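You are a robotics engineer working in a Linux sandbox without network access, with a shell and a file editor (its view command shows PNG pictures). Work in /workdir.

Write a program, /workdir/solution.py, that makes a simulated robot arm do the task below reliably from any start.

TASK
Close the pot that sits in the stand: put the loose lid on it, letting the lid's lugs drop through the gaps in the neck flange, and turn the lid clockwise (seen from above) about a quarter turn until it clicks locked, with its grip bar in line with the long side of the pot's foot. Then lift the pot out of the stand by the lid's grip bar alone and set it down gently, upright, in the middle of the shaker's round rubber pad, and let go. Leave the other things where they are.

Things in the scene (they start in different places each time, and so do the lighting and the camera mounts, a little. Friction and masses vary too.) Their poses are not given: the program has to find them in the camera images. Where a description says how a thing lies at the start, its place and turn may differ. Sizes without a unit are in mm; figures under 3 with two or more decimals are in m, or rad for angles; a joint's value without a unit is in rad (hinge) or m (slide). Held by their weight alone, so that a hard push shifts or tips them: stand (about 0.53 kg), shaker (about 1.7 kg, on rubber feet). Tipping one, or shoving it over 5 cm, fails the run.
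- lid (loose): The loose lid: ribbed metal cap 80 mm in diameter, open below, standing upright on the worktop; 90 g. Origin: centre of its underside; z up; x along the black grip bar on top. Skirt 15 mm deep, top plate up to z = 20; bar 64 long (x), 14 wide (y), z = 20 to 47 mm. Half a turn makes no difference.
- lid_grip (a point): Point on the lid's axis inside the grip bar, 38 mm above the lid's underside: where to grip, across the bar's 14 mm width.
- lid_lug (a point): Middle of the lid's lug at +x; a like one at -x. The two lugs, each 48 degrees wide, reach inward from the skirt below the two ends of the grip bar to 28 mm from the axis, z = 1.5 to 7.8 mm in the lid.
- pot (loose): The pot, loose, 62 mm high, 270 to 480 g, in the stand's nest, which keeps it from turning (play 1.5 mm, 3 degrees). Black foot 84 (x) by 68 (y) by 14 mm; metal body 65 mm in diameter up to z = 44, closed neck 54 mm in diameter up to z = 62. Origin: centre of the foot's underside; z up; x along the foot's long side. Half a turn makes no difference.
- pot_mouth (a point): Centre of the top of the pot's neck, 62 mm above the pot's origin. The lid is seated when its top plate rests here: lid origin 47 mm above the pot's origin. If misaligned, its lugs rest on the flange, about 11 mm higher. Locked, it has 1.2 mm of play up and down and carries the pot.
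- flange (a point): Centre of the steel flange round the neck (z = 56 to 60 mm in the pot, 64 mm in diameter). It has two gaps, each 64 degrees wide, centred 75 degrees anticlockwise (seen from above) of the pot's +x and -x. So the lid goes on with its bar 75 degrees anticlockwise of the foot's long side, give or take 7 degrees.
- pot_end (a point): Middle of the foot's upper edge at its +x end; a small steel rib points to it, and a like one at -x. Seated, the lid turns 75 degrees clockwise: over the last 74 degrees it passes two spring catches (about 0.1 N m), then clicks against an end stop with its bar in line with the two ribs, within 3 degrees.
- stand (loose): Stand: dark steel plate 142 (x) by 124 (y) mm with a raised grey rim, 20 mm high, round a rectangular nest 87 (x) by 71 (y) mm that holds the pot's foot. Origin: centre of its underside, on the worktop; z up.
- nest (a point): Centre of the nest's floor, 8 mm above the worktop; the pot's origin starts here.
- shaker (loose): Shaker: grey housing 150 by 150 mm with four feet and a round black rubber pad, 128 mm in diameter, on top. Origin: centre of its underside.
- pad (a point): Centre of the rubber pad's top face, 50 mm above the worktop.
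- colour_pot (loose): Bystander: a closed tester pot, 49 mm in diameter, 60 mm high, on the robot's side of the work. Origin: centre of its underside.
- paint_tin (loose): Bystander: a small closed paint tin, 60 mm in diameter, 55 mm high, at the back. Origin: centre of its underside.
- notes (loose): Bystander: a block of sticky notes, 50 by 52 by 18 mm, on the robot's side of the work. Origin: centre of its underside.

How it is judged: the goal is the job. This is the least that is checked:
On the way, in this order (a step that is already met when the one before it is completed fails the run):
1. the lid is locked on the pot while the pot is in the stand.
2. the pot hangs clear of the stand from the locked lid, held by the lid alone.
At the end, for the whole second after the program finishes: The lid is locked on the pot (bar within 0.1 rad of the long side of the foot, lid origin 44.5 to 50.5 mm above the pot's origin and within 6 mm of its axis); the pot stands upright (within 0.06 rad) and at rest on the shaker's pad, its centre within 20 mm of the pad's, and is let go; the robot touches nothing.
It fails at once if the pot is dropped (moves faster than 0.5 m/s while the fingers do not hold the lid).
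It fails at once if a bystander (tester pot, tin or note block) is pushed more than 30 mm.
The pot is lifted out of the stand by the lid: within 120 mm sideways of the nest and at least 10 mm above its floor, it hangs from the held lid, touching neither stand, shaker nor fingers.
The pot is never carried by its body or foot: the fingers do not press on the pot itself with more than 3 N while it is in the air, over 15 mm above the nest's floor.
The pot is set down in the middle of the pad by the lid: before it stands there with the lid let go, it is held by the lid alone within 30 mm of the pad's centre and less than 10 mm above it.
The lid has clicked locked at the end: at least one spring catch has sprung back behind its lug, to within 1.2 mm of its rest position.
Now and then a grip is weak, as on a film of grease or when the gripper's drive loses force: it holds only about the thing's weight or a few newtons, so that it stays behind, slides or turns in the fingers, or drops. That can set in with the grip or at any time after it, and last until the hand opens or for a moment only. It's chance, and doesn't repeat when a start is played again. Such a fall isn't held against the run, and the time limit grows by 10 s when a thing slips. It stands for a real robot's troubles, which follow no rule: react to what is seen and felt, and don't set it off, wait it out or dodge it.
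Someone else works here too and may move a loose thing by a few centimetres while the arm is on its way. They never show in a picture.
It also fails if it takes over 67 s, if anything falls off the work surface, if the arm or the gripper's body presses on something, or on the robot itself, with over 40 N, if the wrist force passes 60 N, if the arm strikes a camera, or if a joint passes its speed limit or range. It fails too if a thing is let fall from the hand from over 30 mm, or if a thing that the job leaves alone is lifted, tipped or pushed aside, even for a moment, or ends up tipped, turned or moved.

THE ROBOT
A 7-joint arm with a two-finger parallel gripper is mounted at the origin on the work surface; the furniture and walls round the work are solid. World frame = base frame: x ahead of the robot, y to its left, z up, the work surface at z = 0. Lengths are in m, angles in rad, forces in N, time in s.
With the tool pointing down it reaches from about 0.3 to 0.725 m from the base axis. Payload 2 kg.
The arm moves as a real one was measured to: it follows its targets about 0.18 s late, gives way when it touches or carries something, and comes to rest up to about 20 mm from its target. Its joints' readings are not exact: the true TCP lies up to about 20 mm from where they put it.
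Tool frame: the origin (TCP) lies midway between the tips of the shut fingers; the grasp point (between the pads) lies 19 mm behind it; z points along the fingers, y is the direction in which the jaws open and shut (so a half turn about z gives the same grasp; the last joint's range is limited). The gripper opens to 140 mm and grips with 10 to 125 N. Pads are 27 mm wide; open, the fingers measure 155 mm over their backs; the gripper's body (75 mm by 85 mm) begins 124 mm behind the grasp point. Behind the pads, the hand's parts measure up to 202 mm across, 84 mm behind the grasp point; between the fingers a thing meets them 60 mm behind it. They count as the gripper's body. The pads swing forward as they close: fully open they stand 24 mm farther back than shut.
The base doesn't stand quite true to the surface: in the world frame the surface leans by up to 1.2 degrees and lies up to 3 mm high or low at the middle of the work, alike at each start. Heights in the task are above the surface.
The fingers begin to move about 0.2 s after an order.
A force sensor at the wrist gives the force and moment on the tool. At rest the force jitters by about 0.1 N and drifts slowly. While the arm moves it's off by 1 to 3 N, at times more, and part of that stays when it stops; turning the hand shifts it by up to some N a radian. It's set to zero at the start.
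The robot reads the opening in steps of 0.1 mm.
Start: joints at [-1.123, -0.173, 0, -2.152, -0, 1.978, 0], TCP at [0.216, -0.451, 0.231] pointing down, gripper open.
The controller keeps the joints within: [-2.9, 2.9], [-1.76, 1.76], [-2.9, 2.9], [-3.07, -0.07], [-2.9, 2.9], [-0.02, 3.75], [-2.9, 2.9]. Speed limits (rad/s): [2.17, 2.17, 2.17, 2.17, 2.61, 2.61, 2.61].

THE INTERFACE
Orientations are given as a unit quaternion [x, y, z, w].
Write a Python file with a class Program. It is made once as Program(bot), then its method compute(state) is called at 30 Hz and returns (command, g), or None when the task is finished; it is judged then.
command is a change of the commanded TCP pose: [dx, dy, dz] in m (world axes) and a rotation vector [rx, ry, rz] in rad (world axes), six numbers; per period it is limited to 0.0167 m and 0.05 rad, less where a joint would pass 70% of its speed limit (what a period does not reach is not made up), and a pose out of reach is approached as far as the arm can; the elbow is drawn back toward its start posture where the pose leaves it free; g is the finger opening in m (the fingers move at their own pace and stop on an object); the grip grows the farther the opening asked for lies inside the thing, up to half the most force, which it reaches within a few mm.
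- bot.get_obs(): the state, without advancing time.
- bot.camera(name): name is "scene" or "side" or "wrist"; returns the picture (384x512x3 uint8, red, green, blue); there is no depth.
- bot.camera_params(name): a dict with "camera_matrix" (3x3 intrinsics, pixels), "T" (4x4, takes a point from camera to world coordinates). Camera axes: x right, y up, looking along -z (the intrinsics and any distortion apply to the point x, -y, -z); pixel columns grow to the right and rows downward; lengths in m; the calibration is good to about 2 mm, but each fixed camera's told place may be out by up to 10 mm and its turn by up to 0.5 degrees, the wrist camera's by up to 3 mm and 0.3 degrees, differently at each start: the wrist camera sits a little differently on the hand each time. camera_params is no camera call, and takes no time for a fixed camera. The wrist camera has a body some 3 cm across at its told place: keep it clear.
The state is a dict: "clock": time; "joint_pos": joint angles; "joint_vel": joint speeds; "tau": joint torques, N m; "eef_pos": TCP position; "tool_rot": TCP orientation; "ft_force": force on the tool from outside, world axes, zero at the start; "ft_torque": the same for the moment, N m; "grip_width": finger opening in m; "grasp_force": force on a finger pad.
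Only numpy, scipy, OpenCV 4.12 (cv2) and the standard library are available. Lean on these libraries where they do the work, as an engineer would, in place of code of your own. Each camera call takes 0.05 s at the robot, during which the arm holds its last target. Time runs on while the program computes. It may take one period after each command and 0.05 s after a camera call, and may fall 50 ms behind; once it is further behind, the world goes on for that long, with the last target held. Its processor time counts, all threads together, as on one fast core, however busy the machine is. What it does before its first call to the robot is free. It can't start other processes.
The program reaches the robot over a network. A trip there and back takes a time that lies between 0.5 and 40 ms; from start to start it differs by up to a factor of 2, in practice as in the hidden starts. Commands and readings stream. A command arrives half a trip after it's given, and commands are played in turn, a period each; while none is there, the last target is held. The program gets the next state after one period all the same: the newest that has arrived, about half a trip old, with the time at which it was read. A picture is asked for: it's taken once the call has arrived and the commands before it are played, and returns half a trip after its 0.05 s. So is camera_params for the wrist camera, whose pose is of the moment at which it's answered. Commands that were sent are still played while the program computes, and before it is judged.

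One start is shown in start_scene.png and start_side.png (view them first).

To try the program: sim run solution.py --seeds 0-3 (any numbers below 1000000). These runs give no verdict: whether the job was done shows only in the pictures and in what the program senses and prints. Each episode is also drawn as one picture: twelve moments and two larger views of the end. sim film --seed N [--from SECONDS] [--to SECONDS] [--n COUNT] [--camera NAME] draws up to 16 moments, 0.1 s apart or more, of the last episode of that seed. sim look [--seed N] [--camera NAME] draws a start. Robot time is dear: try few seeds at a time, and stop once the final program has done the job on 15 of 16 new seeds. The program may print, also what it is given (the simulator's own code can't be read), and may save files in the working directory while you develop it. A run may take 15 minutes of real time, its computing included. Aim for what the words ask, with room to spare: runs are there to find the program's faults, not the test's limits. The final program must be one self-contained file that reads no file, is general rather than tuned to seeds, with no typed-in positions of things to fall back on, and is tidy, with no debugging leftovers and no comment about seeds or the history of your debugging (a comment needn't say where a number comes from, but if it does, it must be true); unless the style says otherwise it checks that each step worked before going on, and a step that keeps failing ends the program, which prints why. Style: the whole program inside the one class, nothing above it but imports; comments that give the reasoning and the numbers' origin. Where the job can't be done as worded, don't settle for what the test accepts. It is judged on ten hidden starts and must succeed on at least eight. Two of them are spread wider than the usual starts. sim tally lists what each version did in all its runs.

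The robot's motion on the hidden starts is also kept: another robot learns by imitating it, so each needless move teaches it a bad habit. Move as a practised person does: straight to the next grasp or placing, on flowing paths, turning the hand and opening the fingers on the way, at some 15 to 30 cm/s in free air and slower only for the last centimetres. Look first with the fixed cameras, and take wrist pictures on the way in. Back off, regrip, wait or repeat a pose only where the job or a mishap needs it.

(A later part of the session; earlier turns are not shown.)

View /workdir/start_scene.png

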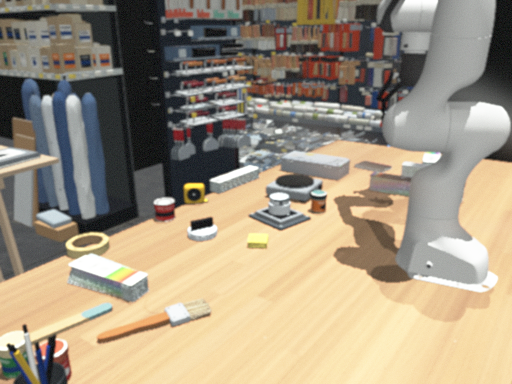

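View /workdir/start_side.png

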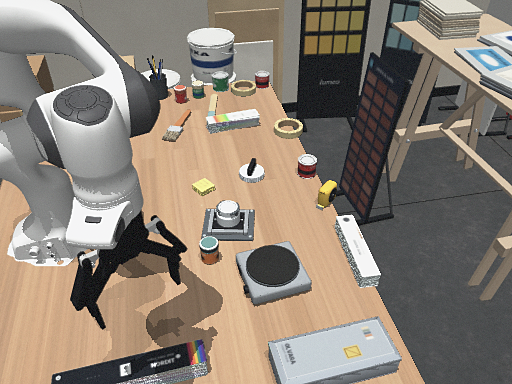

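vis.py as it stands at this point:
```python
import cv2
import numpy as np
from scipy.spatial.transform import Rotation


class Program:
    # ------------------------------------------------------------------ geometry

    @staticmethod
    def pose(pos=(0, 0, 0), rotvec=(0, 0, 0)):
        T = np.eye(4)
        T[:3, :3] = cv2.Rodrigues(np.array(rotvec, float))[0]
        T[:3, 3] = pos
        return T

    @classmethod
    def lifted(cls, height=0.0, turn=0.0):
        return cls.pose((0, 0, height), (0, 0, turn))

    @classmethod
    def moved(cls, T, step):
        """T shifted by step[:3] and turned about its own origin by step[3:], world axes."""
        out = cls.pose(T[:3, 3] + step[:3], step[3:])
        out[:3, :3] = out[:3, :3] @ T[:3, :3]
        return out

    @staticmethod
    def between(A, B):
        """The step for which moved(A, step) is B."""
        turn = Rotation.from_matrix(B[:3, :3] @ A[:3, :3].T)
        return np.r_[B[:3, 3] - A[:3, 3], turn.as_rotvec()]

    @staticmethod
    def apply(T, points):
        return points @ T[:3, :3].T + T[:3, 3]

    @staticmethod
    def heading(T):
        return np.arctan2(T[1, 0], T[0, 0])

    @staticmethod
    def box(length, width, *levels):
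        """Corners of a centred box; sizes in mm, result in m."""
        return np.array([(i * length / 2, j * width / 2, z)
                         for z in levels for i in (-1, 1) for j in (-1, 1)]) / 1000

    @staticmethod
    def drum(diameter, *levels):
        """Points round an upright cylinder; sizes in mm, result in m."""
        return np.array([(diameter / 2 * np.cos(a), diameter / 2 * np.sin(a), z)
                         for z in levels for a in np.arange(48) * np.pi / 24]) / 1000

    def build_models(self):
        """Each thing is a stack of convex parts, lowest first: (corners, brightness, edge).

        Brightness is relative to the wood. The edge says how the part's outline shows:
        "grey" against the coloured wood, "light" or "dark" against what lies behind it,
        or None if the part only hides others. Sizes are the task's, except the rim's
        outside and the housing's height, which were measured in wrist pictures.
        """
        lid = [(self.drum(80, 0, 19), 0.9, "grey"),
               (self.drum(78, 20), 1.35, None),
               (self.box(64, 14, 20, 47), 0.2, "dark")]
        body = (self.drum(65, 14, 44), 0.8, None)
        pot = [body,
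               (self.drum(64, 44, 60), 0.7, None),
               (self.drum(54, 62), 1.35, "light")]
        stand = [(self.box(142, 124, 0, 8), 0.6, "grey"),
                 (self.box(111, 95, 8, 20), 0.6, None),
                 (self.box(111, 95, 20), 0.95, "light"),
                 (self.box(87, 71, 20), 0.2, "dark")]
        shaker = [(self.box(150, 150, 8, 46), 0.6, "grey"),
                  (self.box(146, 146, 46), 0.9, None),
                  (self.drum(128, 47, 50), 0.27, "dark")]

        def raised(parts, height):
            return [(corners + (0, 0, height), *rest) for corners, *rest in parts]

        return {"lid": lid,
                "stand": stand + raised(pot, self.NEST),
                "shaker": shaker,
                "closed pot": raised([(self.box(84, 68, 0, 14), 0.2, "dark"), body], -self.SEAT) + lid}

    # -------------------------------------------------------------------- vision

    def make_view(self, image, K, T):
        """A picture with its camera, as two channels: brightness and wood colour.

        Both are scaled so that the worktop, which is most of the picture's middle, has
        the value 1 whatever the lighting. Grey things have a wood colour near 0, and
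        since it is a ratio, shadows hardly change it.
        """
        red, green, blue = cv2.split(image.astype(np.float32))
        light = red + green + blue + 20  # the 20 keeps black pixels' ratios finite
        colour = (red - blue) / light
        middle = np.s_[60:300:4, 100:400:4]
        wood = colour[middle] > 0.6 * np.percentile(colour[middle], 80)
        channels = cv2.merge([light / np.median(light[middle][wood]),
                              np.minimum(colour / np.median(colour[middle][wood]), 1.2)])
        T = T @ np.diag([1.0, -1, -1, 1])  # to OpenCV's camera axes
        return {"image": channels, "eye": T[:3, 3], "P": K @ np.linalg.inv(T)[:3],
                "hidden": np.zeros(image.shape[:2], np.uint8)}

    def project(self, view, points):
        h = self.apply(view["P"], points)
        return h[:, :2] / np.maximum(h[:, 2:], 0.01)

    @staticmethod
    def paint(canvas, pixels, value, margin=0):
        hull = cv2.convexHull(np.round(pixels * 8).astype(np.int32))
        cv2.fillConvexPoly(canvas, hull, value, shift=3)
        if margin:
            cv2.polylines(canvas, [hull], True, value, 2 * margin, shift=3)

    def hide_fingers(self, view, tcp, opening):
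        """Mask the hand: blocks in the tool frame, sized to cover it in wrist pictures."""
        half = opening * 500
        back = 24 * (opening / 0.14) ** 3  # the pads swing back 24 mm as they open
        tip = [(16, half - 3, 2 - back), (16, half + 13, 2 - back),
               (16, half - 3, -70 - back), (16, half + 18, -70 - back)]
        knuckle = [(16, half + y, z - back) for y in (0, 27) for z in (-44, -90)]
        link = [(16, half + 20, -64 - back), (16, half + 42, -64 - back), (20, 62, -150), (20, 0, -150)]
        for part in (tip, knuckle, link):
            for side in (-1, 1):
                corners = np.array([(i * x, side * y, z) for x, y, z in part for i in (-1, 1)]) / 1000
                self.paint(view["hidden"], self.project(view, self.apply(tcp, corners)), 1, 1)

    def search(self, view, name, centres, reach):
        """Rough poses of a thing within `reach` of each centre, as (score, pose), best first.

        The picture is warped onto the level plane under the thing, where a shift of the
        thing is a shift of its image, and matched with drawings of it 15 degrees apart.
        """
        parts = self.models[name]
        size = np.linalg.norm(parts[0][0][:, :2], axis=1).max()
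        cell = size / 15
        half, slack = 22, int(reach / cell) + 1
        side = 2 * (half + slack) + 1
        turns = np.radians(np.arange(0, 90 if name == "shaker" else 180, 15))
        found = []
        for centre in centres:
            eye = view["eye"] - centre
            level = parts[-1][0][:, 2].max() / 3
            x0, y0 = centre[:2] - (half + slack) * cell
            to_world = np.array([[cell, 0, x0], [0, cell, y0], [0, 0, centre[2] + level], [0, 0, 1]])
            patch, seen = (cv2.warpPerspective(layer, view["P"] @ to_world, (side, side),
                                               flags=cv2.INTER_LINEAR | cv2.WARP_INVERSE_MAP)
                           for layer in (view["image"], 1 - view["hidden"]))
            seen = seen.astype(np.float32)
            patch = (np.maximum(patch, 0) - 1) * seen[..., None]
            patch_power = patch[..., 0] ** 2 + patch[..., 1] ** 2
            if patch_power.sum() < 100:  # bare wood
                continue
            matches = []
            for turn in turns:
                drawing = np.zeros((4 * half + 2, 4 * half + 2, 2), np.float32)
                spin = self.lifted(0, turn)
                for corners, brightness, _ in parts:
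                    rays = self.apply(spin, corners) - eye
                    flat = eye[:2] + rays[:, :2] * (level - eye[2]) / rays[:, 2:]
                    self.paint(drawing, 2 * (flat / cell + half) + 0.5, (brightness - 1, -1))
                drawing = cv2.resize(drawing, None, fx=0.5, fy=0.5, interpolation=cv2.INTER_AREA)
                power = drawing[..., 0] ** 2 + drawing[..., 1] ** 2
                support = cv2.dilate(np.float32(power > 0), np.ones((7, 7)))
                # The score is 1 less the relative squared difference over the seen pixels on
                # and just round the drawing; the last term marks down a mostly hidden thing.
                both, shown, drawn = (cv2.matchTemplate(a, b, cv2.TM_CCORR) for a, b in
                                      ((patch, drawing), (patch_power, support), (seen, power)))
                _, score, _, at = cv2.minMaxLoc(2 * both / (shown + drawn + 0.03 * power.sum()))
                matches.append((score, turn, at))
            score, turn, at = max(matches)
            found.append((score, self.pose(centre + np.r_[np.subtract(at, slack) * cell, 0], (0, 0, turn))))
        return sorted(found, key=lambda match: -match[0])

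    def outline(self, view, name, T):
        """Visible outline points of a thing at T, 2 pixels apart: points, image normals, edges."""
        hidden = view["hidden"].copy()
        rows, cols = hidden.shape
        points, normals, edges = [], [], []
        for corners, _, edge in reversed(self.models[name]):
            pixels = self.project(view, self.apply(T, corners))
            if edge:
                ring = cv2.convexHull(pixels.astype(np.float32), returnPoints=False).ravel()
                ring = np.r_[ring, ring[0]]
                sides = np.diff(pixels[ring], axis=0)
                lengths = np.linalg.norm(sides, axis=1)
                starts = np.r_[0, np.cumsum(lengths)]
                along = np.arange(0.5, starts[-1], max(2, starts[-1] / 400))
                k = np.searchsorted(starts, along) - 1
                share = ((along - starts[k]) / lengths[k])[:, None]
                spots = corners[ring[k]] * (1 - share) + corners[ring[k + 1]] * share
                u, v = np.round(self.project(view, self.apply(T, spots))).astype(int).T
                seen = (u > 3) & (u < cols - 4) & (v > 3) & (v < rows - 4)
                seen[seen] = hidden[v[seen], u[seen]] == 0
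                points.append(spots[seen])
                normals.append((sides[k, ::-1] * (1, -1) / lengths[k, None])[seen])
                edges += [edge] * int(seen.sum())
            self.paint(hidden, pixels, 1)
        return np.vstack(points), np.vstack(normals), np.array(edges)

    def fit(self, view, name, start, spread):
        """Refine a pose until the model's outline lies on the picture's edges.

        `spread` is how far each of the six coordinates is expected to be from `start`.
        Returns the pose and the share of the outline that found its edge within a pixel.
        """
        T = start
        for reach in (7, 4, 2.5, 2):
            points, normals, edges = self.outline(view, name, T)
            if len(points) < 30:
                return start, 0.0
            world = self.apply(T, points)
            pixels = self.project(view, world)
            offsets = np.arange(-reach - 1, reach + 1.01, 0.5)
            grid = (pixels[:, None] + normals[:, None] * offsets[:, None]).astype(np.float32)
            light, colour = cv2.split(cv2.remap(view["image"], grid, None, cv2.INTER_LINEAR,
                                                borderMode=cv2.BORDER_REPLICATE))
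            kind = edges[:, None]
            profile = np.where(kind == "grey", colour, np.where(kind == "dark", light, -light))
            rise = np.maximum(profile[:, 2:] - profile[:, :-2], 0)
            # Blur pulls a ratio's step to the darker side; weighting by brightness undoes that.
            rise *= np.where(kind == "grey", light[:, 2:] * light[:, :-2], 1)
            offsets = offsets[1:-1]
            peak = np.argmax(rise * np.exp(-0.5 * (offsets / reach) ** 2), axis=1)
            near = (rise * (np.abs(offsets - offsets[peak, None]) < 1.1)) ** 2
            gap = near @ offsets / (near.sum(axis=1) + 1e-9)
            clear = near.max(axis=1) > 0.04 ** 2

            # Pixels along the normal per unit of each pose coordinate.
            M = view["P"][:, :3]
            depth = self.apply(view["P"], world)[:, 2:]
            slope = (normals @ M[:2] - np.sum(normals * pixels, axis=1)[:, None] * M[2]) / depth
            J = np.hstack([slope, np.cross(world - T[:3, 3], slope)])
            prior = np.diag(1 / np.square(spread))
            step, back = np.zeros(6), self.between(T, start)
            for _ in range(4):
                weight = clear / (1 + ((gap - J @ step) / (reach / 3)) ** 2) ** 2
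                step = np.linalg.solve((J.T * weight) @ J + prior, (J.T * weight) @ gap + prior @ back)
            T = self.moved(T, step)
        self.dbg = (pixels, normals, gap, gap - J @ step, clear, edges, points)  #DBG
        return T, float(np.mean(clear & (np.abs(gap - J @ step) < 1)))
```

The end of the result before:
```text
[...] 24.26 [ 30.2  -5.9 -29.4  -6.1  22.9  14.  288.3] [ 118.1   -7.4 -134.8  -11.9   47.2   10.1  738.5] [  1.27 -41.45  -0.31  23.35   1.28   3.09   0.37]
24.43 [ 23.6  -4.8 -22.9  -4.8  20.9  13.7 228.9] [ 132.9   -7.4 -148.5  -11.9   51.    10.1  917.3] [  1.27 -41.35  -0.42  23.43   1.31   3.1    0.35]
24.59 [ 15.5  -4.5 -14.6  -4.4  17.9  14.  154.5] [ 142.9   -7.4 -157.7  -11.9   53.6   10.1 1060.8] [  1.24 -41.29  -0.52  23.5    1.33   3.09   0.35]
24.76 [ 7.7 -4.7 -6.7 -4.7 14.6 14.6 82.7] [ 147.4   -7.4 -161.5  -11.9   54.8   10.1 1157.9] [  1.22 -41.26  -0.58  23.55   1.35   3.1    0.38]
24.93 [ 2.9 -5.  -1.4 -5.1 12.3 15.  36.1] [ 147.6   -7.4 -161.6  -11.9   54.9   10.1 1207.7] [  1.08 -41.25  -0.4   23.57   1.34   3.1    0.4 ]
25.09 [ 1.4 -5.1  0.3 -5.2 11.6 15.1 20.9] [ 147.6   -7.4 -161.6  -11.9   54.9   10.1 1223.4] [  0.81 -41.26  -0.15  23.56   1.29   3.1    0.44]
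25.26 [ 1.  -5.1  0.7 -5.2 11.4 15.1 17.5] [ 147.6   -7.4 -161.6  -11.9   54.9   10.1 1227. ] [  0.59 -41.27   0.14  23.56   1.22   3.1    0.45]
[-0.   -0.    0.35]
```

```bash
cd /workdir; cat > arm.py <<'E'
import pickle,numpy as np,cv2
from scipy.spatial.transform import Rotation as R
A_=[0,0,0,.0825,-.0825,0,.088];D_=[.333,0,.316,0,.384,0,0];AL=np.pi/2*np.array([0,-1,1,1,-1,1,1])
MS=[4.97,.65,3.23,3.59,1.23,1.67,2.0];CM=np.array([[0,0,-.05],[0,-.03,0],[.028,.039,-.067],[-.053,.104,.027],[-.012,.041,-.038],[.06,-.014,-.01],[0,0,.16]]);IN=[.01,.02,.03,.025,.025,.005,.008]
def fr(q):
    T=np.eye(4);F=[]
    for a,d,al,th in zip(A_,D_,AL,q):
        c,s,ca,sa=np.cos(th),np.sin(th),np.cos(al),np.sin(al)
        T=T@np.array([[c,-s,0,a],[s*ca,c*ca,-sa,-sa*d],[s*sa,c*sa,ca,ca*d],[0,0,0,1]]);F.append(T)
    return np.array(F)
def jac(F,p): return np.vstack([np.cross(F[:,:3,2],p-F[:,:3,3]).T,F[:,:3,2].T])
def tcp(F): T=F[-1].copy();T[:3,3]+=.35*T[:3,2];return T
def btw(A,B): return np.r_[B[:3,3]-A[:3,3],cv2.Rodrigues(B[:3,:3]@A[:3,:3].T)[0].ravel()]
def mv(T,s): O=T.copy();O[:3,3]+=s[:3];O[:3,:3]=cv2.Rodrigues(np.array(s[3:],float))[0]@T[:3,:3];return O
X0=np.array([.6,1.,.6,.9,.65,.8,.45,.09,1,1,.01,0,0,0])
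class Arm:
    def __init__(s,q,x=X0): s.q=q.copy();s.v=np.zeros(7);s.qd=q.copy();s.q0=q.copy();s.t=0;s.Q=[(-1,q.copy())];s.x=x;s.f=np.zeros(7)
    def cmd(s,T):
        for k in range(2):
            F=fr(s.qd);H=tcp(F);J=jac(F,H[:3,3]);P=J.T@np.linalg.inv(J@J.T)
            s.qd=s.qd+P@btw(H,T)+(k==0)*s.x[10]*(np.eye(7)-P@J)@(s.q0-s.qd)
        s.Q.append((s.t,s.qd.copy()))
    def adv(s,dt):
        F=fr(s.q);M=np.eye(7)*.15
        for i in range(7):
            J=jac(F,F[i,:3,:3]@CM[i]+F[i,:3,3]);J[:,i+1:]=0;M+=MS[i]*J[:3].T@J[:3]+IN[i]*J[3:].T@J[3:]
        J=jac(F,F[6,:3,3]+.107*F[6,:3,2])
        K=s.x[8]*((J.T*[400,400,400,15,15,15])@J+np.diag([40,30,50,25,35,25,10]));D=s.x[9]*((J.T*[37,37,37,2,2,2])@J+np.diag([4,6,5,5,3,2,1]))
        n=max(1,round(dt/.011));h=dt/n;W=np.linalg.inv(M+h*D);s.Q=s.Q[-14:];ts=np.array([a for a,_ in s.Q]);qs=np.array([b for _,b in s.Q])
        b=np.zeros(7);b[[1,3,5]]=s.x[11:14]
        for _ in range(n):
            qd=qs[0]+np.clip((s.t-s.x[7]-ts[1:])*30+.5,0,1)@np.diff(qs,axis=0)
            v=W@(M@s.v+h*(K@(qd-s.q)+b+s.f))
            for it in range(4):
                for j in range(7):
                    f=min(max(s.f[j]-v[j]/(h*W[j,j]),-s.x[j]),s.x[j]);v+=h*W[j]*(f-s.f[j]);s.f[j]=f
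            s.v=v;s.q=s.q+h*v;s.t+=h
if __name__=='__main__':
    np.set_printoptions(precision=3,suppress=True,linewidth=200)
    from scipy.optimize import least_squares
    log,_=pickle.load(open('data/explore.pkl','rb'))
    def res(x):
        a=Arm(log[0][0]['joint_pos'],x);E=[]
        for (st,p,y),(s2,_,_) in zip(log,log[1:]):
            if s2['clock']-a.t>.05:a.adv(s2['clock']-a.t-1/30)
            T=np.eye(4);T[:3,3]=p;T[:3,:3]=(R.from_euler('z',y)*R.from_euler('x',np.pi)).as_matrix();a.cmd(T);a.adv(s2['clock']-a.t)
            T[:3,3]=s2['eef_pos'];T[:3,:3]=R.from_quat(s2['tool_rot']).as_matrix();E.append(np.r_[btw(tcp(fr(a.q)),T)*[1e3,1e3,1e3,200,200,200],20*(a.q[2]-s2['joint_pos'][2])])
        return np.array(E)
    print(np.sqrt((res(X0)**2).mean(0)))
    sc=np.where(X0>0,X0,1)
    r=least_squares(lambda z:res(X0+(z-1)*sc).ravel(),np.ones(14),diff_step=.02,max_nfev=7);x=X0+(r.x-1)*sc;print(x,np.sqrt((res(x)**2).mean(0)));np.save('data/armx.npy',x)
E
OMP_NUM_THREADS=1 python3 arm.py
```

```text
[ 2.238  4.224  3.798  1.753  0.905  3.429 11.129]
[ 0.019  1.102 -2.258  1.154  0.847  1.046  0.241  0.132  1.188  1.313  0.021  1.206 -0.384 -0.035] [ 1.098  1.724  1.353  1.505  0.613  2.115 10.569]
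```

```bash
cd /workdir; python3 - <<'E'
import pickle,numpy as np
np.set_printoptions(precision=2,suppress=True)
log,_=pickle.load(open('data/explore.pkl','rb'))
from arm import *
a=Arm(log[0][0]['joint_pos'])
for i,(st,p,y) in enumerate(log):
    T=np.eye(4);T[:3,3]=p;T[:3,:3]=(R.from_euler('z',y)*R.from_euler('x',np.pi)).as_matrix();a.cmd(T)
    if i%40==0:print(st['clock'],st['joint_pos'],a.qd)
E
sed -i 's/diff_step=.02,max_nfev=7/diff_step=.02,max_nfev=8,bounds=([.5]*11+[-1]*3,[2]*10+[10,3,3,3])/; s/.09,1,1,.01,0,0,0/.11,1,1,.04,0,0,0/' arm.py; OMP_NUM_THREADS=1 python3 arm.py
```

```text
0.0 [-1.12 -0.17  0.   -2.15 -0.    1.98  0.  ] [-1.12 -0.17  0.   -2.16  0.    1.99  0.  ]
1.7083 [-0.89 -0.23  0.28 -2.31  0.07  2.06  0.59] [-0.89 -0.23  0.38 -2.32  0.1   2.11  0.72]
3.175 [-0.53  0.07  0.42 -2.09 -0.02  2.14  1.29] [-0.68  0.1   0.58 -2.07 -0.06  2.15  1.33]
4.6417 [-0.37  0.08  0.26 -2.08 -0.02  2.15  1.29] [-0.63  0.15  0.52 -2.12 -0.1   2.25  1.35]
5.975 [-0.27  0.19  0.16 -2.13 -0.03  2.3   1.29] [-0.56  0.2   0.45 -2.14 -0.12  2.32  1.37]
7.4417 [-0.24  0.09  0.12 -2.08 -0.03  2.18  0.93] [-0.58  0.09  0.47 -2.07 -0.05  2.15  0.92]
8.9083 [-0.11  0.08  0.13 -2.08 -0.03  2.17  0.55] [-0.5   0.08  0.58 -2.07 -0.05  2.14  0.4 ]
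10.5 [ 0.12  0.15  0.24 -1.95 -0.03  2.11 -0.43] [-0.34  0.25  0.77 -1.88 -0.2   2.05 -0.47]
11.8333 [ 0.24  0.21  0.2  -1.86 -0.04  2.08 -0.73] [-0.28  0.3   0.78 -1.82 -0.23  2.03 -0.62]
13.3 [ 0.31  0.24  0.12 -1.86 -0.04  2.09 -0.73] [-0.25  0.36  0.74 -1.89 -0.28  2.14 -0.58]
14.7667 [ 0.36  0.29  0.08 -1.89 -0.04  2.16 -0.73] [-0.23  0.37  0.72 -1.9  -0.29  2.16 -0.58]
16.1 [ 0.38  0.29  0.05 -1.88 -0.03  2.16 -0.75] [-0.22  0.39  0.71 -1.86 -0.3   2.14 -0.58]
17.5667 [ 0.4   0.29  0.04 -1.9  -0.02  2.16 -0.75] [-0.24  0.33  0.73 -1.93 -0.27  2.17 -0.59]
19.025 [ 0.4   0.29  0.03 -1.9  -0.02  2.17 -0.75] [-0.23  0.36  0.71 -1.9  -0.28  2.16 -0.58]
20.4917 [ 0.42  0.29  0.03 -1.9  -0.02  2.17 -0.75] [-0.2   0.38  0.71 -1.88 -0.29  2.15 -0.57]
21.9583 [ 0.42  0.29  0.01 -1.9  -0.02  2.17 -0.75] [-0.24  0.35  0.71 -1.91 -0.27  2.16 -0.6 ]
23.425 [ 0.42  0.29 -0.   -1.9  -0.01  2.17 -0.75] [-0.22  0.34  0.69 -1.91 -0.26  2.17 -0.43]
24.7583 [ 0.51  0.29 -0.09 -1.9   0.02  2.17  0.42] [-0.07  0.32  0.54 -1.9  -0.2   2.17  0.66]
26.225 [ 0.51  0.27 -0.08 -1.88  0.02  2.15  0.5 ] [-0.09  0.26  0.57 -1.84 -0.16  2.06  0.63]
27.5583 [ 0.37  0.15 -0.11 -1.94  0.02  2.08  0.37] [-0.36  0.04  0.47 -2.08 -0.02  2.11  0.22]
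29.1583 [-0.15  0.14 -0.34 -1.95  0.04  2.09 -0.39] [-0.71  0.17  0.24 -1.9  -0.05  2.07 -0.35]
[ 1.842  2.908  3.739  1.805  0.863  2.857 11.04 ]
[ 0.64   1.097  0.3    1.235  0.774  1.088  0.263  0.133  1.236  1.304  0.02   0.715 -0.725  0.185] [ 1.581  2.04   1.544  1.775  0.927  2.225 11.02 ]
```

```bash
cd /workdir; sed -i 's/@(s.q0-s.qd)/@((s.q0-s.qd)*[0,0,1,0,0,0,0])/; s/.11,1,1,.04,0,0,0/.11,1,1,.022,0,0,0/' arm.py; export OMP_NUM_THREADS=1; python3 arm.py
cat > tune.py <<'E'
from arm import *
from multiprocessing import Pool
np.set_printoptions(precision=2,suppress=True,linewidth=200)
X=np.load('data/armx.npy')
def mj(u): u=min(max(u,0),1);return u**3*(10-15*u+6*u*u)
def trial(P,k,pr=0):
    lag,ki,lam,v0,fr_,al,kp,vg=P;rg=np.random.default_rng(k);x=X.copy();x[:7]*=rg.uniform(.8,1.2,7);x[7]+=rg.uniform(-.02,.01)
    y0,y1=rg.choice([-.3,-.05,.23],2,False)
    a=Arm(np.array([y0*1.8,.3,0,-2.1,0,2.4,0]),x);T0=np.eye(4);T0[:3,:3]=(R.from_euler('z',rg.uniform(-1.2,1.5))*R.from_euler('x',np.pi)).as_matrix();T0[:3,3]=[rg.uniform(.42,.6),y0,.025]
    for _ in range(5):a.cmd(T0)
    a=Arm(a.qd,x);d=np.array([rg.uniform(.42,.6)-T0[0,3],y1-y0,0,0,0,1.2-np.arctan2(T0[1,0],T0[0,0])]);T=max(1.5,np.linalg.norm(d[:2])/.2,abs(d[5])/.8)
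    def ref(t): return mv(T0,d*mj((t-.3)/T)+np.eye(6)[2]*(.11*mj(t/.9)-.035*mj((t-T+.1)/1.)-.02*max(0,t-T-.7)))
    I=np.zeros(6);f=np.zeros(7);E=[]
    while a.t<T+1.8:
        F=fr(a.q);H=tcp(F);J=jac(F,H[:3,3]);Jf=jac(F,F[6,:3,3]+.107*F[6,:3,2]);K=(Jf.T*[400,400,400,15,15,15])@Jf+np.diag([40,30,50,25,35,25,10])
        e=btw(H,ref(a.t));v=btw(ref(a.t+.12),ref(a.t+.22))*10;Pi=np.linalg.pinv(J)
        w=Pi@(v+lam*e)+(np.eye(7)-Pi@J)@(a.v+rg.normal(0,.003,7))
        f+=al*(fr_*X[:7]/X[8]*np.tanh(w/v0)-f)
        I+=ki*e/30/(1+(np.linalg.norm(v[:3])/vg)**2+(v[5]/vg/5)**2)
        a.cmd(mv(ref(a.t+lag),I+kp*e+J@np.linalg.solve(K,f)));a.adv(1/30)
        if pr and round(a.t*30)%4==0:print('%.2f'%(a.t-T),e*1e3)
        if a.t>T+.9:E.append(e*1e3)
    return np.sqrt(np.mean(np.square(E),0))
def ev(P): r=np.array([trial(P,k) for k in range(8)]);return np.sqrt((r**2).mean(0))
if __name__=='__main__':
    P=np.array([.25,2,4,.02,.8,.4,.2,.08]);c=lambda r:np.linalg.norm(r*[1,1,.4,.15,.15,.05])
    print(ev(P*[1,1,1,1,0,1,1,1]),ev(P))
    with Pool(4) as pl:
      for it in range(2):
        for j in range(8):
            C=[P*np.where(np.arange(8)==j,m**(.25 if j in(0,4) else 1),1) for m in(.6,1,1.4,2)]
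            for q in C:q[5]=min(q[5],.7)
            r=pl.map(ev,C);b=np.argmin([c(x) for x in r]);P=C[b];print(P,r[b],np.array([c(x) for x in r]))
    trial(P,1,1)
E
python3 tune.py
```

```text
[1.504 2.306 3.854 0.547 0.962 1.296 0.336]
[ 1.2    1.328  0.832  1.077  0.753  0.92   0.48   0.119  1.057  1.151  0.025  1.313 -0.448 -0.049] [0.483 0.922 0.437 0.368 0.227 0.766 0.152]
[0.96 1.11 0.91 5.03 6.14 2.45] [0.46 0.41 0.78 1.9  1.61 1.76]
[0.25 2.   4.   0.02 0.8  0.4  0.2  0.08] [0.46 0.41 0.78 1.9  1.61 1.76] [0.87 0.79 0.8  0.87]
[0.25 2.   4.   0.02 0.8  0.4  0.2  0.08] [0.46 0.41 0.78 1.9  1.61 1.76] [0.92 0.79 0.8  1.07]
[0.25 2.   2.4  0.02 0.8  0.4  0.2  0.08] [0.39 0.37 0.73 1.89 1.73 2.16] [0.73 0.79 0.84 0.93]
[0.25 2.   2.4  0.01 0.8  0.4  0.2  0.08] [0.28 0.34 0.63 1.69 1.62 1.92] [0.62 0.73 0.83 0.95]
[0.25 2.   2.4  0.01 0.95 0.4  0.2  0.08] [0.26 0.3  0.66 1.36 1.2  1.66] [0.67 0.62 0.59 0.56]
[0.25 2.   2.4  0.01 0.95 0.7  0.2  0.08] [0.25 0.27 0.58 1.27 1.21 1.53] [0.66 0.56 0.52 0.51]
[0.25 2.   2.4  0.01 0.95 0.7  0.4  0.08] [0.22 0.3  0.53 1.16 1.18 1.29] [0.51 0.51 0.5  0.5 ]
[0.25 2.   2.4  0.01 0.95 0.7  0.4  0.08] [0.22 0.3  0.53 1.16 1.18 1.29] [0.55 0.5  0.51 0.54]
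[0.25 2.   2.4  0.01 0.95 0.7  0.4  0.08] [0.22 0.3  0.53 1.16 1.18 1.29] [0.59 0.5  0.54 0.65]
[0.25 2.   2.4  0.01 0.95 0.7  0.4  0.08] [0.22 0.3  0.53 1.16 1.18 1.29] [0.63 0.5  0.51 0.69]
[0.25 2.   1.44 0.01 0.95 0.7  0.4  0.08] [0.22 0.27 0.52 1.31 1.22 1.41] [0.49 0.5  0.54 0.65]
[0.25 2.   1.44 0.01 0.95 0.7  0.4  0.08] [0.22 0.27 0.52 1.31 1.22 1.41] [0.5  0.49 0.56 0.7 ]
[0.25 2.   1.44 0.01 1.13 0.7  0.4  0.08] [0.22 0.29 0.55 1.19 0.77 1.18] [0.56 0.49 0.48 0.48]
[0.25 2.   1.44 0.01 1.13 0.7  0.4  0.08] [0.22 0.29 0.55 1.19 0.77 1.18] [0.49 0.48 0.48 0.48]
[0.25 2.   1.44 0.01 1.13 0.7  0.4  0.08] [0.22 0.29 0.55 1.19 0.77 1.18] [0.48 0.48 0.51 0.7 ]
[0.25 2.   1.44 0.01 1.13 0.7  0.4  0.08] [0.22 0.29 0.55 1.19 0.77 1.18] [0.57 0.48 0.48 0.51]
-1.37 [0.   0.   1.27 0.   0.   0.  ]
-1.23 [ 0.18  0.07  7.6   1.54 -4.43  1.26]
-1.10 [ -0.02  -0.32   9.82   3.24 -12.87   2.32]
-0.97 [ -0.1   -0.31   6.54   3.48 -12.56   1.19]
-0.83 [-1.07  0.31  0.07  4.1  -8.2   2.52]
-0.70 [-4.31  0.28 -4.39  1.11 -1.84  4.7 ]
-0.57 [-6.12  0.74 -2.98 -3.59 -1.26  5.09]
-0.43 [-5.61  2.85  2.5  -4.83 -5.37  5.76]
-0.30 [-4.69  6.23  5.13 -0.45 -4.78  5.02]
-0.17 [-2.78  8.09  3.56  3.04 -2.63  4.63]
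-0.03 [-1.18  6.77  1.24  0.5   0.46  3.64]
0.10 [-0.08  4.44  0.54 -1.98  0.86  1.09]
0.23 [-0.14  1.08  0.42 -1.56  1.92 -2.36]
0.37 [-0.79 -1.58  0.88 -0.93  2.26 -4.38]
0.50 [-1.2  -3.41  1.74 -0.92  1.18 -5.15]
0.63 [-0.91 -2.26  2.54  0.34 -0.8  -1.97]
0.77 [-0.46 -0.39  2.82  1.42 -1.94  2.04]
0.90 [-0.25  0.17  1.8   1.24 -1.76  3.38]
1.03 [-0.27 -0.29  0.64  0.78 -0.83  2.28]
1.17 [-0.29 -0.71 -0.22  0.62  0.1   1.26]
1.30 [-0.18 -0.54 -0.25  1.    0.36  1.27]
1.43 [-0.08 -0.17  0.16  1.12  0.06  1.54]
1.57 [-0.08 -0.01  0.44  0.72 -0.29  1.41]
1.70 [-0.16  0.07  0.39  0.88 -0.4   1.35]
1.83 [-0.17  0.14  0.18  1.5  -0.28  1.22]
```

```bash
cd /workdir; cat > head.txt <<'E'
import cv2
import numpy as np
from scipy.spatial.transform import Rotation


class Program:
    """Lock the lid on the pot, then carry the pot by the lid to the shaker's pad.

    The side camera finds the three things. Wrist pictures on the way in place each one
    relative to the hand, so the errors of the joint readings cancel. The last
    millimetres, the turn and the setting down go by the wrist force.
    The job is a generator that yields one command per period. Units are m, rad, N and s
    unless a comment says otherwise; poses are 4x4 matrices.
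    """

    class Mishap(Exception):
        """A step did not work, but the job can be taken up again."""

    class Stuck(Exception):
        """The job cannot go on."""

    # From the task.
    PERIOD = 1 / 30
    NEST = 0.008                # nest floor above the worktop
    SEAT = 0.047                # seated lid above the pot's origin
    PAD = 0.050                 # pad above the worktop
    GAPS = np.radians(75)       # flange gaps anticlockwise of the foot's long side

    GRIP = 0.025                # fingertips above the lid's underside: 5 mm clear of its top
    OPEN = 0.050                # 18 mm of room on each side of the bar
    SHUT = 0.004                # 10 mm inside the bar, for the full grip
    CLEAR = 0.092               # carried things pass 22 mm over the tallest thing, the pot

    # The arm acts as springs in its joints and at its flange, with dry friction in the
    # joints. A model with about these values replayed a logged flight to within 1 mm rms.
    JOINT_SPRINGS = np.array([40, 30, 50, 25, 35, 25, 10])
    FLANGE_SPRINGS = np.array([400, 400, 400, 15, 15, 15])
    FRICTION = np.array([1.0, 1.15, 0.7, 0.92, 0.64, 0.78, 0.4])  # N m, 85% of the fitted
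    LEAD = 0.25                 # measured lag from a command to its reading, network included

    # Masks over the hand's coordinates: x, y, z, lean about x and y, heading.
    UP = np.array([0, 0, 1.0, 0, 0, 0])
    TURN = np.array([0, 0, 0, 0, 0, 1.0])
    ACROSS = 1 - UP

    def __init__(self, bot):
        cv2.setNumThreads(1)
        self.models = self.build_models()
        self.bot = bot
        self.read(bot.get_obs())
        wrist = bot.camera_params("wrist")
        self.lens, self.mount = wrist["camera_matrix"], np.linalg.inv(self.tcp) @ wrist["T"]

        self.base, self.strokes = self.coordinates(self.tcp), []
        self.commanded = self.tcp
        self.trim, self.drag, self.push = np.zeros(6), np.zeros(7), np.zeros(6)
        self.servoed = np.ones(6)
        self.opening = self.OPEN

        self.where = {}             # latest pose of each thing
        self.held = None            # the lid's pose in the tool frame while it is gripped
        self.locked = False
        self.script = self.job()

    def compute(self, state):
        self.read(state)
        command = next(self.script, None)
        return None if command is None else (command, self.opening)

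    def read(self, state):
        self.state, self.now = state, state["clock"]
        self.tcp = self.pose(state["eef_pos"], Rotation.from_quat(state["tool_rot"]).as_rotvec())
        self.wrench = np.r_[state["ft_force"], state["ft_torque"]]

    # ----------------------------------------------------------------------- job

    def job(self):
        try:
            self.survey()
            for _ in range(5):
                try:
                    yield from self.grasp()
                    if not self.locked:
                        yield from self.seat()
                        yield from self.lock()
                    yield from self.deliver()
                    yield from self.let_go(0.06)
                    print(f"Done at {self.now:.1f} s: the closed pot stands on the pad.")
                    return
                except self.Mishap as mishap:
                    print(f"At {self.now:.1f} s {mishap}.")
                    yield from self.let_go(0.08)
                    yield from self.find_again()
            raise self.Stuck("five attempts have failed")
        except self.Stuck as reason:
            print(f"Giving up: {reason}.")

    def survey(self):
        """Find the three things in the side camera, the most distinctive first."""
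        view = self.fixed_view("side")
        for name in ("shaker", "stand", "lid"):
            found = self.scan(view, name, 0, list(self.where.values()))
            if found is None:
                found = self.scan(self.fixed_view("scene"), name, 0, list(self.where.values()))
            if found is None:
                raise self.Stuck(f"neither fixed camera shows the {name}")
            self.where[name] = found

    def grasp(self):
        """Grip the bar, wherever the lid is, and measure how the lid sits in the hand."""
        name = "closed pot" if self.locked else "lid"
        ideal = self.pose((0, 0, self.GRIP), (np.pi, 0, 0))
        heading = self.planned()[5]
        if not self.locked:  # the grip that needs the least turning, now and on to the pot
            heading = (heading + self.seating(ideal)[5]) / 2

        def goal():
            return self.hand_for(self.where[name], ideal, heading)

        yield from self.approach(name, goal, 0.06, self.CLEAR + 0.02)
        end = self.glide((goal() - self.planned()), 0.9)
        yield from self.until(end - 0.65)
        if self.look(name):
            if np.linalg.norm((goal() - self.planned())[:2]) > 0.012:
                raise self.Mishap("the lid moved from under the hand")
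            self.glide(goal() - self.planned(), 0.4)
        free = self.wrench[2]
        if (yield from self.until(end - 0.15, lambda: self.wrench[2] - free > 6)):
            self.halt()
            if self.tcp[2, 3] - goal()[2] > 0.008:
                raise self.Mishap("the fingers met something on the way down")
            self.glide(0.002 * self.UP, 0.2)

        self.opening = self.SHUT  # the fingers start 0.2 s late, as the hand arrives
        yield from self.until(self.now + 1.2, lambda: self.state["grip_width"] < 0.0155)
        yield from self.until(self.now + 0.15)
        if not 0.011 < self.state["grip_width"] < 0.017:
            raise self.Mishap("the fingers missed the bar")
        view, tcp = self.wrist_view()
        # The pads square the bar to the hand, but leave its lean about the jaws' axis.
        normal = tcp[:3, :3].T @ self.where[name][:3, 2]
        guess = tcp @ self.pose(rotvec=(0, -normal[0], 0)) @ ideal
        lid, quality = self.fit(view, "lid", guess, [0.005, 0.005, 0.005, 0.003, 0.003, 0.005])
        self.held = np.linalg.inv(tcp) @ (lid if quality > 0.6 else guess)
        self.note("held", quality, self.held[:3, 3] * 1e3, np.degrees(self.held[:2, 2]))  #DBG

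    def seating(self, held):
        """Hand coordinates with the lid seated on the pot, its lugs in the gaps."""
        lid = self.where["stand"] @ self.lifted(self.NEST + self.SEAT, self.GAPS)
        return self.hand_for(lid, held, np.pi)  # wound anticlockwise, ready for the turn

    def seat(self):
        """Bring the lid over the pot and lower it until the lugs are through the gaps."""
        def goal():
            return self.seating(self.held)

        away = self.coordinates(self.tcp) - goal()
        if np.linalg.norm(away[:2]) < 0.012 and away[2] < 0.006:
            return  # taken again where it already sat
        yield from self.approach("stand", goal, 0.033, self.CLEAR + self.GRIP)
        # The lugs clear the neck by only 1 mm along the bar, so further tries go that way.
        for along, across in ((0, 0), (1.5, 0), (-1.5, 0), (0, 2), (0, -2), (3, 0), (-3, 0)):
            shift = np.r_[self.tcp[:2, :2] @ (along, across) / 1000, 0, 0, 0, 0]
            yield from self.lower(goal() + shift, 0.015, 5)
            self.note("seat", (self.coordinates(self.tcp) - goal()) * 1e3)  #DBG
            if self.tcp[2, 3] - goal()[2] < 0.0055:  # lugs on the flange would leave 11 mm
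                return
            print(f"At {self.now:.1f} s the lid rests too high.")
            yield from self.until(self.glide(0.010 * self.UP, 0.4))
            self.look("stand")
        raise self.Stuck("the lugs do not go through the gaps")

    def lock(self):
        """Turn the seated lid clockwise about its own axis until the end stop is felt."""
        start = self.coordinates(self.tcp)
        lid = self.tcp @ self.held
        left = (self.heading(lid) - self.heading(self.where["stand"]) + 0.5) % np.pi - 0.5
        free = self.wrench[5]
        self.base, self.strokes = start, []
        self.servoed, self.push = self.TURN, -6 * self.UP
        whole = self.coordinates(lid @ self.lifted(0, -left) @ np.linalg.inv(self.held)) - start
        end = self.glide(whole + 0.1 * self.TURN, 0.5 + 0.8 * abs(left))
        end = self.glide(-0.3 * self.TURN, 1.5, end - 0.4, steady=True)

        def short():
            return left - (start[5] - self.heading(self.tcp))

        def stopped():
            return self.wrench[5] - free > (0.3 if short() < 0.05 else 0.8)

        felt = yield from self.until(end, stopped)
        self.note("lock", felt, np.degrees(short()), self.wrench[5] - free)  #DBG
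        self.base, self.strokes = self.coordinates(self.tcp), []
        self.servoed, self.push = np.ones(6), np.zeros(6)
        if not felt or short() > 0.05:
            raise self.Mishap("the lid did not turn to its end stop")
        self.locked = True

    def deliver(self):
        """Lift the pot out by the lid and stand it in the middle of the pad."""
        heading = self.heading(self.tcp)

        def goal():
            pad = self.where["shaker"] @ self.lifted(self.PAD + self.SEAT)
            bearing = np.arctan2(pad[1, 3], pad[0, 3])
            turn = np.clip(heading, bearing - 2.3, bearing + 2.3) - self.heading(pad)
            return self.coordinates(pad @ self.lifted(0, turn) @ np.linalg.inv(self.held))

        self.push = 3.7 * self.UP  # the weight of an average pot
        yield from self.approach("shaker", goal, 0.022, self.CLEAR - 0.01 + self.SEAT + self.GRIP)
        yield from self.lower(goal(), 0.006, 4.5)
        self.note("down", (self.coordinates(self.tcp) - goal()) * 1e3)  #DBG

    def let_go(self, rise):
        """Open the hand and draw it straight up."""
        self.base, self.strokes = self.coordinates(self.tcp), []
        self.servoed, self.push = np.ones(6), np.zeros(6)
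        self.held, self.opening = None, self.OPEN
        yield from self.until(self.now + 1, lambda: self.state["grip_width"] > 0.018)
        yield from self.until(self.glide(rise * self.UP, 0.7) - 0.1)

    def find_again(self):
        raise self.Stuck("todo")
        yield

    # -------------------------------------------------------------------- motion

    def approach(self, name, goal, hover, cruise):
        """Go up, over and down in one sweep to `hover` above goal(), looking at `name`.

        Returns as the hand arrives, once a picture confirms that the thing is under it.
        """
        start, way = self.planned(), goal() - self.planned()
        distance = np.linalg.norm(way[:2])
        top = max(start[2], goal()[2] + hover, cruise if distance > 0.03 else 0)
        begin = self.now + self.LEAD
        if top > start[2] + 0.01:
            begin = self.glide((top - start[2]) * self.UP, 0.85) - 0.42
        # Mean speeds of 0.2 m/s and 0.85 rad/s; a stroke peaks at 1.5 times its mean.
        duration = max(0.35 + distance / 0.22, 0.2 + abs(way[5]) / 0.85, 0.6)
        arrival = self.glide(way * self.ACROSS, duration, begin)
        drop = self.planned()[2] - goal()[2] - hover
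        sinking = min(0.7 + 10 * drop, duration + 0.3)
        self.glide(-drop * self.UP, sinking, arrival + 0.3 - sinking)

        for ahead in (0.9, 0.45, 0.05, 0, 0, 0, 0, 0):
            if ahead > 0.1 and self.now > arrival - ahead:
                continue
            yield from self.until(max(arrival - ahead, self.now + 0.2))
            if not self.look(name):
                continue
            change = goal() + hover * self.UP - self.planned()
            size = np.linalg.norm(change * (1, 1, 0.5, 0.03, 0.03, 0.06))
            end = self.glide(change, 0.35 + 2 * np.sqrt(size))
            if size > 0.005:
                arrival = max(arrival, end - 0.2)
            elif ahead < 0.1:
                return
        if self.held is None:
            raise self.Mishap(f"the {name} was not under the hand")
        raise self.Stuck(f"the wrist camera does not find the {name}")

    def lower(self, goal, slow, force):
        """Sink toward goal, at 25 mm/s for the last `slow`, until `force` pushes back."""
        self.glide((goal - self.planned()) * self.ACROSS, 0.3)
        # The creep covers 10 mm of the way while the quicker stroke lasts.
        self.glide(-max(self.planned()[2] - goal[2] - slow - 0.010, 0) * self.UP, 0.45)
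        depth = self.planned()[2] - goal[2] + 0.015
        end = self.glide(-depth * self.UP, depth / 0.025, steady=True)
        readings = []

        def touching():
            readings.append(self.wrench[2])
            return min(readings[-2:]) - np.median(readings[:10]) > force

        if not (yield from self.until(end, touching)):
            raise self.Mishap("nothing was felt where the load should rest")
        self.halt()

    def hand_for(self, lid, held, heading):
        """Hand coordinates that put the lid at a pose: of the two, that nearer `heading`."""
        bearing = np.arctan2(lid[1, 3], lid[0, 3])
        heading = np.clip(heading, bearing - 1, bearing + 1)  # last joint within 1 + pi/2 rad
        options = [self.coordinates(lid @ self.lifted(0, turn) @ np.linalg.inv(held)) for turn in (0, np.pi)]
        return min(options, key=lambda option: abs(option[5] - heading))

    def coordinates(self, T):
        """A tool pose as position, lean and heading; the heading wraps behind the last joint."""
        bearing = np.arctan2(T[1, 3], T[0, 3])
        axis = np.array([T[1, 2], -T[0, 2], 0])
        lean = axis / np.sinc(np.arccos(min(-T[2, 2], 1)) / np.pi)
        heading = self.heading(self.pose(rotvec=-lean) @ T)
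        return np.r_[T[:3, 3], lean[:2], bearing + (heading - bearing + np.pi) % (2 * np.pi) - np.pi]

    def glide(self, change, duration, begin=0.0, steady=False):
        """Add a stroke to the plan and return when it ends. Strokes overlap and add up."""
        begin = max(begin, self.now + self.LEAD)
        self.strokes.append((change, begin, duration, steady))
        return begin + duration

    def planned(self, time=np.inf):
        """The hand's planned coordinates at a time, by default when all strokes are done."""
        total = self.base.copy()
        for change, begin, duration, steady in self.strokes:
            u = min(max((time - begin) / duration, 0), 1)
            total += change * (u if steady else u * u * (3 - 2 * u))
        return total

    def planned_pose(self, ahead):
        c = self.planned(self.now + ahead)
        return self.pose(c[:3], (c[3], c[4], 0)) @ self.lifted(0, c[5]) @ np.diag([1, -1, -1, 1])

    def halt(self):
        """Drop the rest of the plan and stay at the height that the hand has."""
        self.base, self.strokes = self.planned(self.now), []
        self.base[2] = self.tcp[2, 3]

    def until(self, time, condition=None):
        """Follow the plan up to a time; returns True at once if the condition is met."""
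        while self.now < time:
            if self.held is not None and self.state["grip_width"] < 0.009:
                raise self.Mishap("the lid slipped out of the fingers")
            if condition and condition():
                return True
            yield self.servo()
        return False

    def servo(self):
        """One command that keeps the arm on the plan.

        Friction alone leaves the hand some 5 mm off, so the target is displaced by as
        much as makes the arm's springs cancel it and exert `push`. The gains were tuned
        on the fitted model. Coordinates outside `servoed` are left to yield.
        """
        error = self.between(self.tcp, self.planned_pose(0)) * self.servoed
        speed = self.between(self.planned_pose(0.12), self.planned_pose(0.22)) / 0.1
        J, J_flange = self.jacobians()
        inverse, rates = np.linalg.pinv(J), self.state["joint_vel"]
        wanted = rates + inverse @ (speed + 2 * error - J @ rates)  # keeps the elbow's drift
        self.drag += 0.6 * (self.FRICTION * np.tanh(wanted / 0.012) - self.drag)
        springs = (J_flange.T * self.FLANGE_SPRINGS) @ J_flange + np.diag(self.JOINT_SPRINGS)
        offset = J @ np.linalg.solve(springs, self.drag + J.T @ self.push)
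        # At speed the error is mostly lag, which must not be learnt as a lasting trim.
        calm = 1 / (1 + (np.linalg.norm(speed[:3]) / 0.06) ** 2 + (speed[5] / 0.4) ** 2)
        self.trim = np.clip(self.trim + 2 * calm * error * self.PERIOD, -0.025, 0.025)
        target = self.moved(self.planned_pose(self.LEAD), offset + self.trim + 0.35 * error)
        step = self.between(self.commanded, target)
        # Stay inside the controller's limits, or it and `commanded` would part company.
        step /= max(1, np.linalg.norm(step[:3]) / 0.0165, np.linalg.norm(step[3:]) / 0.049,
                    np.abs(inverse @ step).max() / 0.046)
        self.commanded = self.moved(self.commanded, step)
        return step

    def jacobians(self):
        """Jacobians at the TCP and at the flange, from the Franka arm's published link table."""
        T, frames = np.eye(4), []
        for a, d, twist, q in zip((0, 0, 0, 0.0825, -0.0825, 0, 0.088), (0.333, 0, 0.316, 0, 0.384, 0, 0.107),
                                  (0, -1, 1, 1, -1, 1, 1), self.state["joint_pos"]):
            T = T @ self.pose((a, 0, 0), (twist * np.pi / 2, 0, 0)) @ self.lifted(d, q)
            frames.append(T[:3, 2:].T)
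        axes, origins = np.swapaxes(frames, 0, 1)
        return [np.hstack([np.cross(axes, point - origins), axes]).T for point in (self.tcp[:3, 3], origins[-1])]

    # ------------------------------------------------------------------- looking

    def fixed_view(self, camera):
        params = self.bot.camera_params(camera)
        return self.make_view(self.bot.camera(camera), params["camera_matrix"], params["T"])

    def wrist_view(self):
        """A wrist picture and the tool's pose when it was taken, 0.05 s before it returned."""
        before, asked = self.tcp, self.now
        image = self.bot.camera("wrist")
        self.read(self.bot.get_obs())
        share = 1 - 0.05 / max(self.now - asked, 0.05)
        tcp = self.moved(before, share * self.between(before, self.tcp))
        view = self.make_view(image, self.lens, tcp @ self.mount)
        self.hide_fingers(view, tcp, self.state["grip_width"])
        return view, tcp

    def scan(self, view, name, level, taken):
        """The pose of a thing anywhere in reach but not at the poses `taken`, or None."""
        tiles = [np.array([x, y, level]) for x in np.arange(0.3, 0.7, 0.16) for y in np.arange(-0.4, 0.5, 0.16)]
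        rough = [T for _, T in self.search(view, name, tiles, 0.085, np.radians([0, 60, 120]))
                 if all(np.linalg.norm((T - other)[:2, 3]) > 0.08 for other in taken)]
        best, found = 1.15, None
        turns = np.radians(np.arange(0, 180, 15))
        for score, T in self.search(view, name, [T[:3, 3] for T in rough[:4]], 0.015, turns):
            T, quality = self.fit(view, name, T, [0.02, 0.02, 0.001, 0.001, 0.001, 0.3])
            self.note("scan", name, score, quality, T[:3, 3] * 1e3)  #DBG
            if score + quality > best:
                best, found = score + quality, T
        self.read(self.bot.get_obs())  # the clock ran on meanwhile
        return found

    def look(self, name):
        """Update a thing's pose from a wrist picture; it may have been moved a few cm."""
        view, tcp = self.wrist_view()
        if self.held is not None:
            lid, quality = self.fit(view, "lid", tcp @ self.held, [0.005, 0.005, 0.005, 0.003, 0.003, 0.005])
            self.note("  inhand", quality, (np.linalg.inv(tcp) @ lid)[:3, 3] * 1e3)  #DBG
            for corners, _, _ in self.models["closed pot" if self.locked else "lid"]:
                self.paint(view["hidden"], self.project(view, self.apply(tcp @ self.held, corners)), 1, 3)
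        known = self.where[name]
        turns = self.heading(known) + np.radians([-30, -15, 0, 15, 30])
        starts = [known] + [self.moved(known, self.between(known, T) * (1, 1, 0, 0, 0, 0))
                            @ self.lifted(0, self.heading(T) - self.heading(known))
                            for _, T in self.search(view, name, [known[:3, 3]], 0.07, turns)]
        fits = [self.fit(view, name, T, [0.02, 0.02, 0.01, 0.01, 0.01, 0.3]) for T in starts]
        T, quality = max(fits, key=lambda fit: fit[1])
        self.note("look", name, [round(f[1], 2) for f in fits], T[:3, 3] * 1e3, np.degrees(T[:2, 2]), np.degrees(self.heading(T)))  #DBG
        self.shown(view, name, T)  #DBG
        if quality > 0.6:
            self.where[name] = T
        return quality > 0.6

E
python3 - <<'E'
s=open('vis.py').read().split('class Program:\n')[1]
def rep(a,b):
    global s
    assert a in s,a
    s=s.replace(a,b)
rep("centres, reach):","centres, reach, turns):")
rep("""        turns = np.radians(np.arange(0, 90 if name == "shaker" else 180, 15))\n""","")
rep("drawings of it 15 degrees apart","drawings of it at each of `turns`")
rep("""        lid = [(self.drum(80, 0, 19), 0.9, "grey"),
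               (self.drum(78, 20), 1.35, None),
               (self.box(64, 14, 20, 47), 0.2, "dark")]""","""        lid = [(np.vstack([self.drum(82.5, 0, 15), self.drum(76, 20)]), 0.9, "grey"),
               (self.drum(78, 20), 1.35, None),
               (np.vstack([self.box(64, 14, 20, 38), self.box(60, 9, 47)]), 0.2, "dark")]""")
rep("""        shaker = [(self.box(150, 150, 8, 46), 0.6, "grey"),
                  (self.box(146, 146, 46), 0.9, None),
                  (self.drum(128, 47, 50), 0.27, "dark")]""","""        shaker = [(np.vstack([self.box(150, 139, 9, 36), self.box(139, 150, 9, 36)]), 0.6, "grey"),
                  (self.box(142, 142, 40), 0.9, None),
                  (np.vstack([self.drum(131, 45), self.drum(128, 50)]), 0.27, "dark")]""")
open('work.py','w').write(open('head.txt').read()+s)
E
cat > wrap.txt <<'E'


import pickle, time
np.set_printoptions(precision=1, suppress=True, linewidth=200)
Base = Program
class Program(Base):
    def __init__(s, bot):
        s.log=[]; s.views=[]; s.fits=[]; s.tag='%04d'%(int(abs(bot.camera_params('side')['T'][0,3])*1e6)%10000); print('tag',s.tag)
        super().__init__(bot)
    def note(s,*a): print('%.2f'%s.now,*[round(float(x),2) if isinstance(x,float) else x for x in a])
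    def shown(s,view,name,T): s.fits.append((len(s.views)-1,name,T,s.outline(view,name,T)[0],view['P']))
    def make_view(s,im,K,T):
        s.views.append((im,K,T,s.now,s.state['grip_width'],s.held,s.mount)); return super().make_view(im,K,T)
    def compute(s,st):
        r=super().compute(st)
        s.log.append((s.state,s.planned(s.now),s.coordinates(s.tcp),s.coordinates(s.commanded),s.trim.copy()))
        if r is None:
            s.fixed_view('side'); s.wrist_view()
            pickle.dump((s.log,s.views,s.fits),open(f'data/run_{s.tag}.pkl','wb'))
        return r
E
cat > go.sh <<'E'
cat work.py wrap.txt > dev.py; sim run dev.py --seeds $1
E
cat > tr.py <<'E'
import sys,pickle,numpy as np
np.set_printoptions(precision=1,suppress=True,linewidth=200,formatter={'float':lambda x:'%6.1f'%x})
log,V,F=pickle.load(open(f'data/run_{sys.argv[1]}.pkl','rb'));a,b,n=map(float,sys.argv[2:5]);S=np.array([1e3]*3+[57.3]*3)
for st,p,c,cm,tr in [l for l in log if a<=l[0]['clock']<=b][::int(n)]:
    print('%5.2f'%st['clock'],(c*S)[[0,1,2,5]],'e',(c-p)*S,'F',st['ft_force'],st['ft_torque']*100,'%.1f %.0f'%(st['grip_width']*1e3,st['grasp_force']))
E
cat > ov.py <<'E'
import sys,pickle,numpy as np,cv2
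O=[]
for tag in sys.argv[1:]:
  log,V,F=pickle.load(open(f'data/run_{tag}.pkl','rb'))
  for i,v in enumerate(V):
    o=cv2.resize(v[0][...,::-1],None,fx=2,fy=2)
    for k,n,T,pts,P in F:
        if k==i:
            h=(pts@T[:3,:3].T+T[:3,3])@P[:,:3].T+P[:,3]
            for u in h[:,:2]/h[:,2:]: cv2.circle(o,tuple((u*2+1).astype(int)),1,(0,255,0),-1)
    o=cv2.resize(o[140:640,200:800],(384,320),interpolation=cv2.INTER_AREA);cv2.putText(o,'%s %.2f'%(tag,v[3]),(5,20),0,.6,(255,0,0),2);O.append(o)
O+=[O[0]*0]*(-len(O)%5)
cv2.imwrite('m.png',np.vstack([np.hstack(O[k:k+5]) for k in range(0,len(O),5)]))
E
sh go.sh 0
```

```text
seed 0: ran (15.95 s, 0.38 s of it while the program computed)
  peaks (forces smoothed over 0.04 s; joint_speed as a share of its limit): {'wrist_N': 11.41, 'joint_speed': 0.43}
  printed:
    tag 6033
    0.03 scan shaker 0.94 0.72 [ 529.1 -279.6   -0.1]
    0.03 scan shaker 0.94 0.72 [ 529.1 -279.6   -0.1]
    0.03 scan shaker 0.91 0.72 [ 529.2 -279.3   -0.1]
    0.03 scan shaker 0.81 0.5 [ 243.4 -484.4    0. ]
    0.21 scan stand 0.93 0.98 [561.9 261.6  -0.2]
    0.21 scan stand 0.92 0.98 [561.9 261.6  -0.2]
    0.21 scan stand 0.83 0.31 [ 523.4 -484.2    0. ]
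    0.21 scan stand 0.83 0.33 [ 523.2 -484.2    0. ]
    0.35 scan lid 0.95 0.98 [560. -56.  -0.]
    0.35 scan lid 0.79 0.16 [197.4 142.9  -0. ]
    0.35 scan lid 0.77 0.35 [ 489.  -466.9   -0. ]
    0.35 scan lid 0.76 0.2 [ 679.  -451.2    0. ]
    2.69 look lid [0.14, 0.95] [575.5 -75.    0.4] [-0.1  0.1] 90.09
    3.12 look lid [0.99, 0.99] [573.6 -75.3   2.1] [-0.6  0.2] 90.63
    3.54 look lid [0.97, 0.97] [572.1 -74.2   3. ] [-0.9  0.2] 90.03
    4.14 look lid [0.97, 0.97] [572.5 -73.8   3. ] [-1.2  0.3] 89.91
    5.20 held 0.95 [-2.6  0.6 24.2] [0.2 0. ]
    8.23   inhand 0.69 [-2.5  0.8 26.9]
    8.23 look stand [0.29, 0.96] [585.1 258.1  -2.3] [-0.2  0. ] 157.62
    8.69   inhand 0.24 [-3.6  0.4 22.4]
    8.69 look stand [0.96, 0.96] [585.7 256.8   4. ] [-0.6  0. ] 157.02
    9.08   inhand 0.24 [-3.6  0.5 22.5]
    9.08 look stand [0.96, 0.96] [585.  257.2   2.9] [-1.3  0.3] 157.0
    10.38 seat [-0.1  1.8  0.2  1.9 -0.7  0.1]
    13.28 lock False -10.96 0.23
    At 13.3 s the lid did not turn to its end stop.
    Giving up: todo.
seed 0 drawn, picture: /workdir/pics/film_4_0.png
1 run
```

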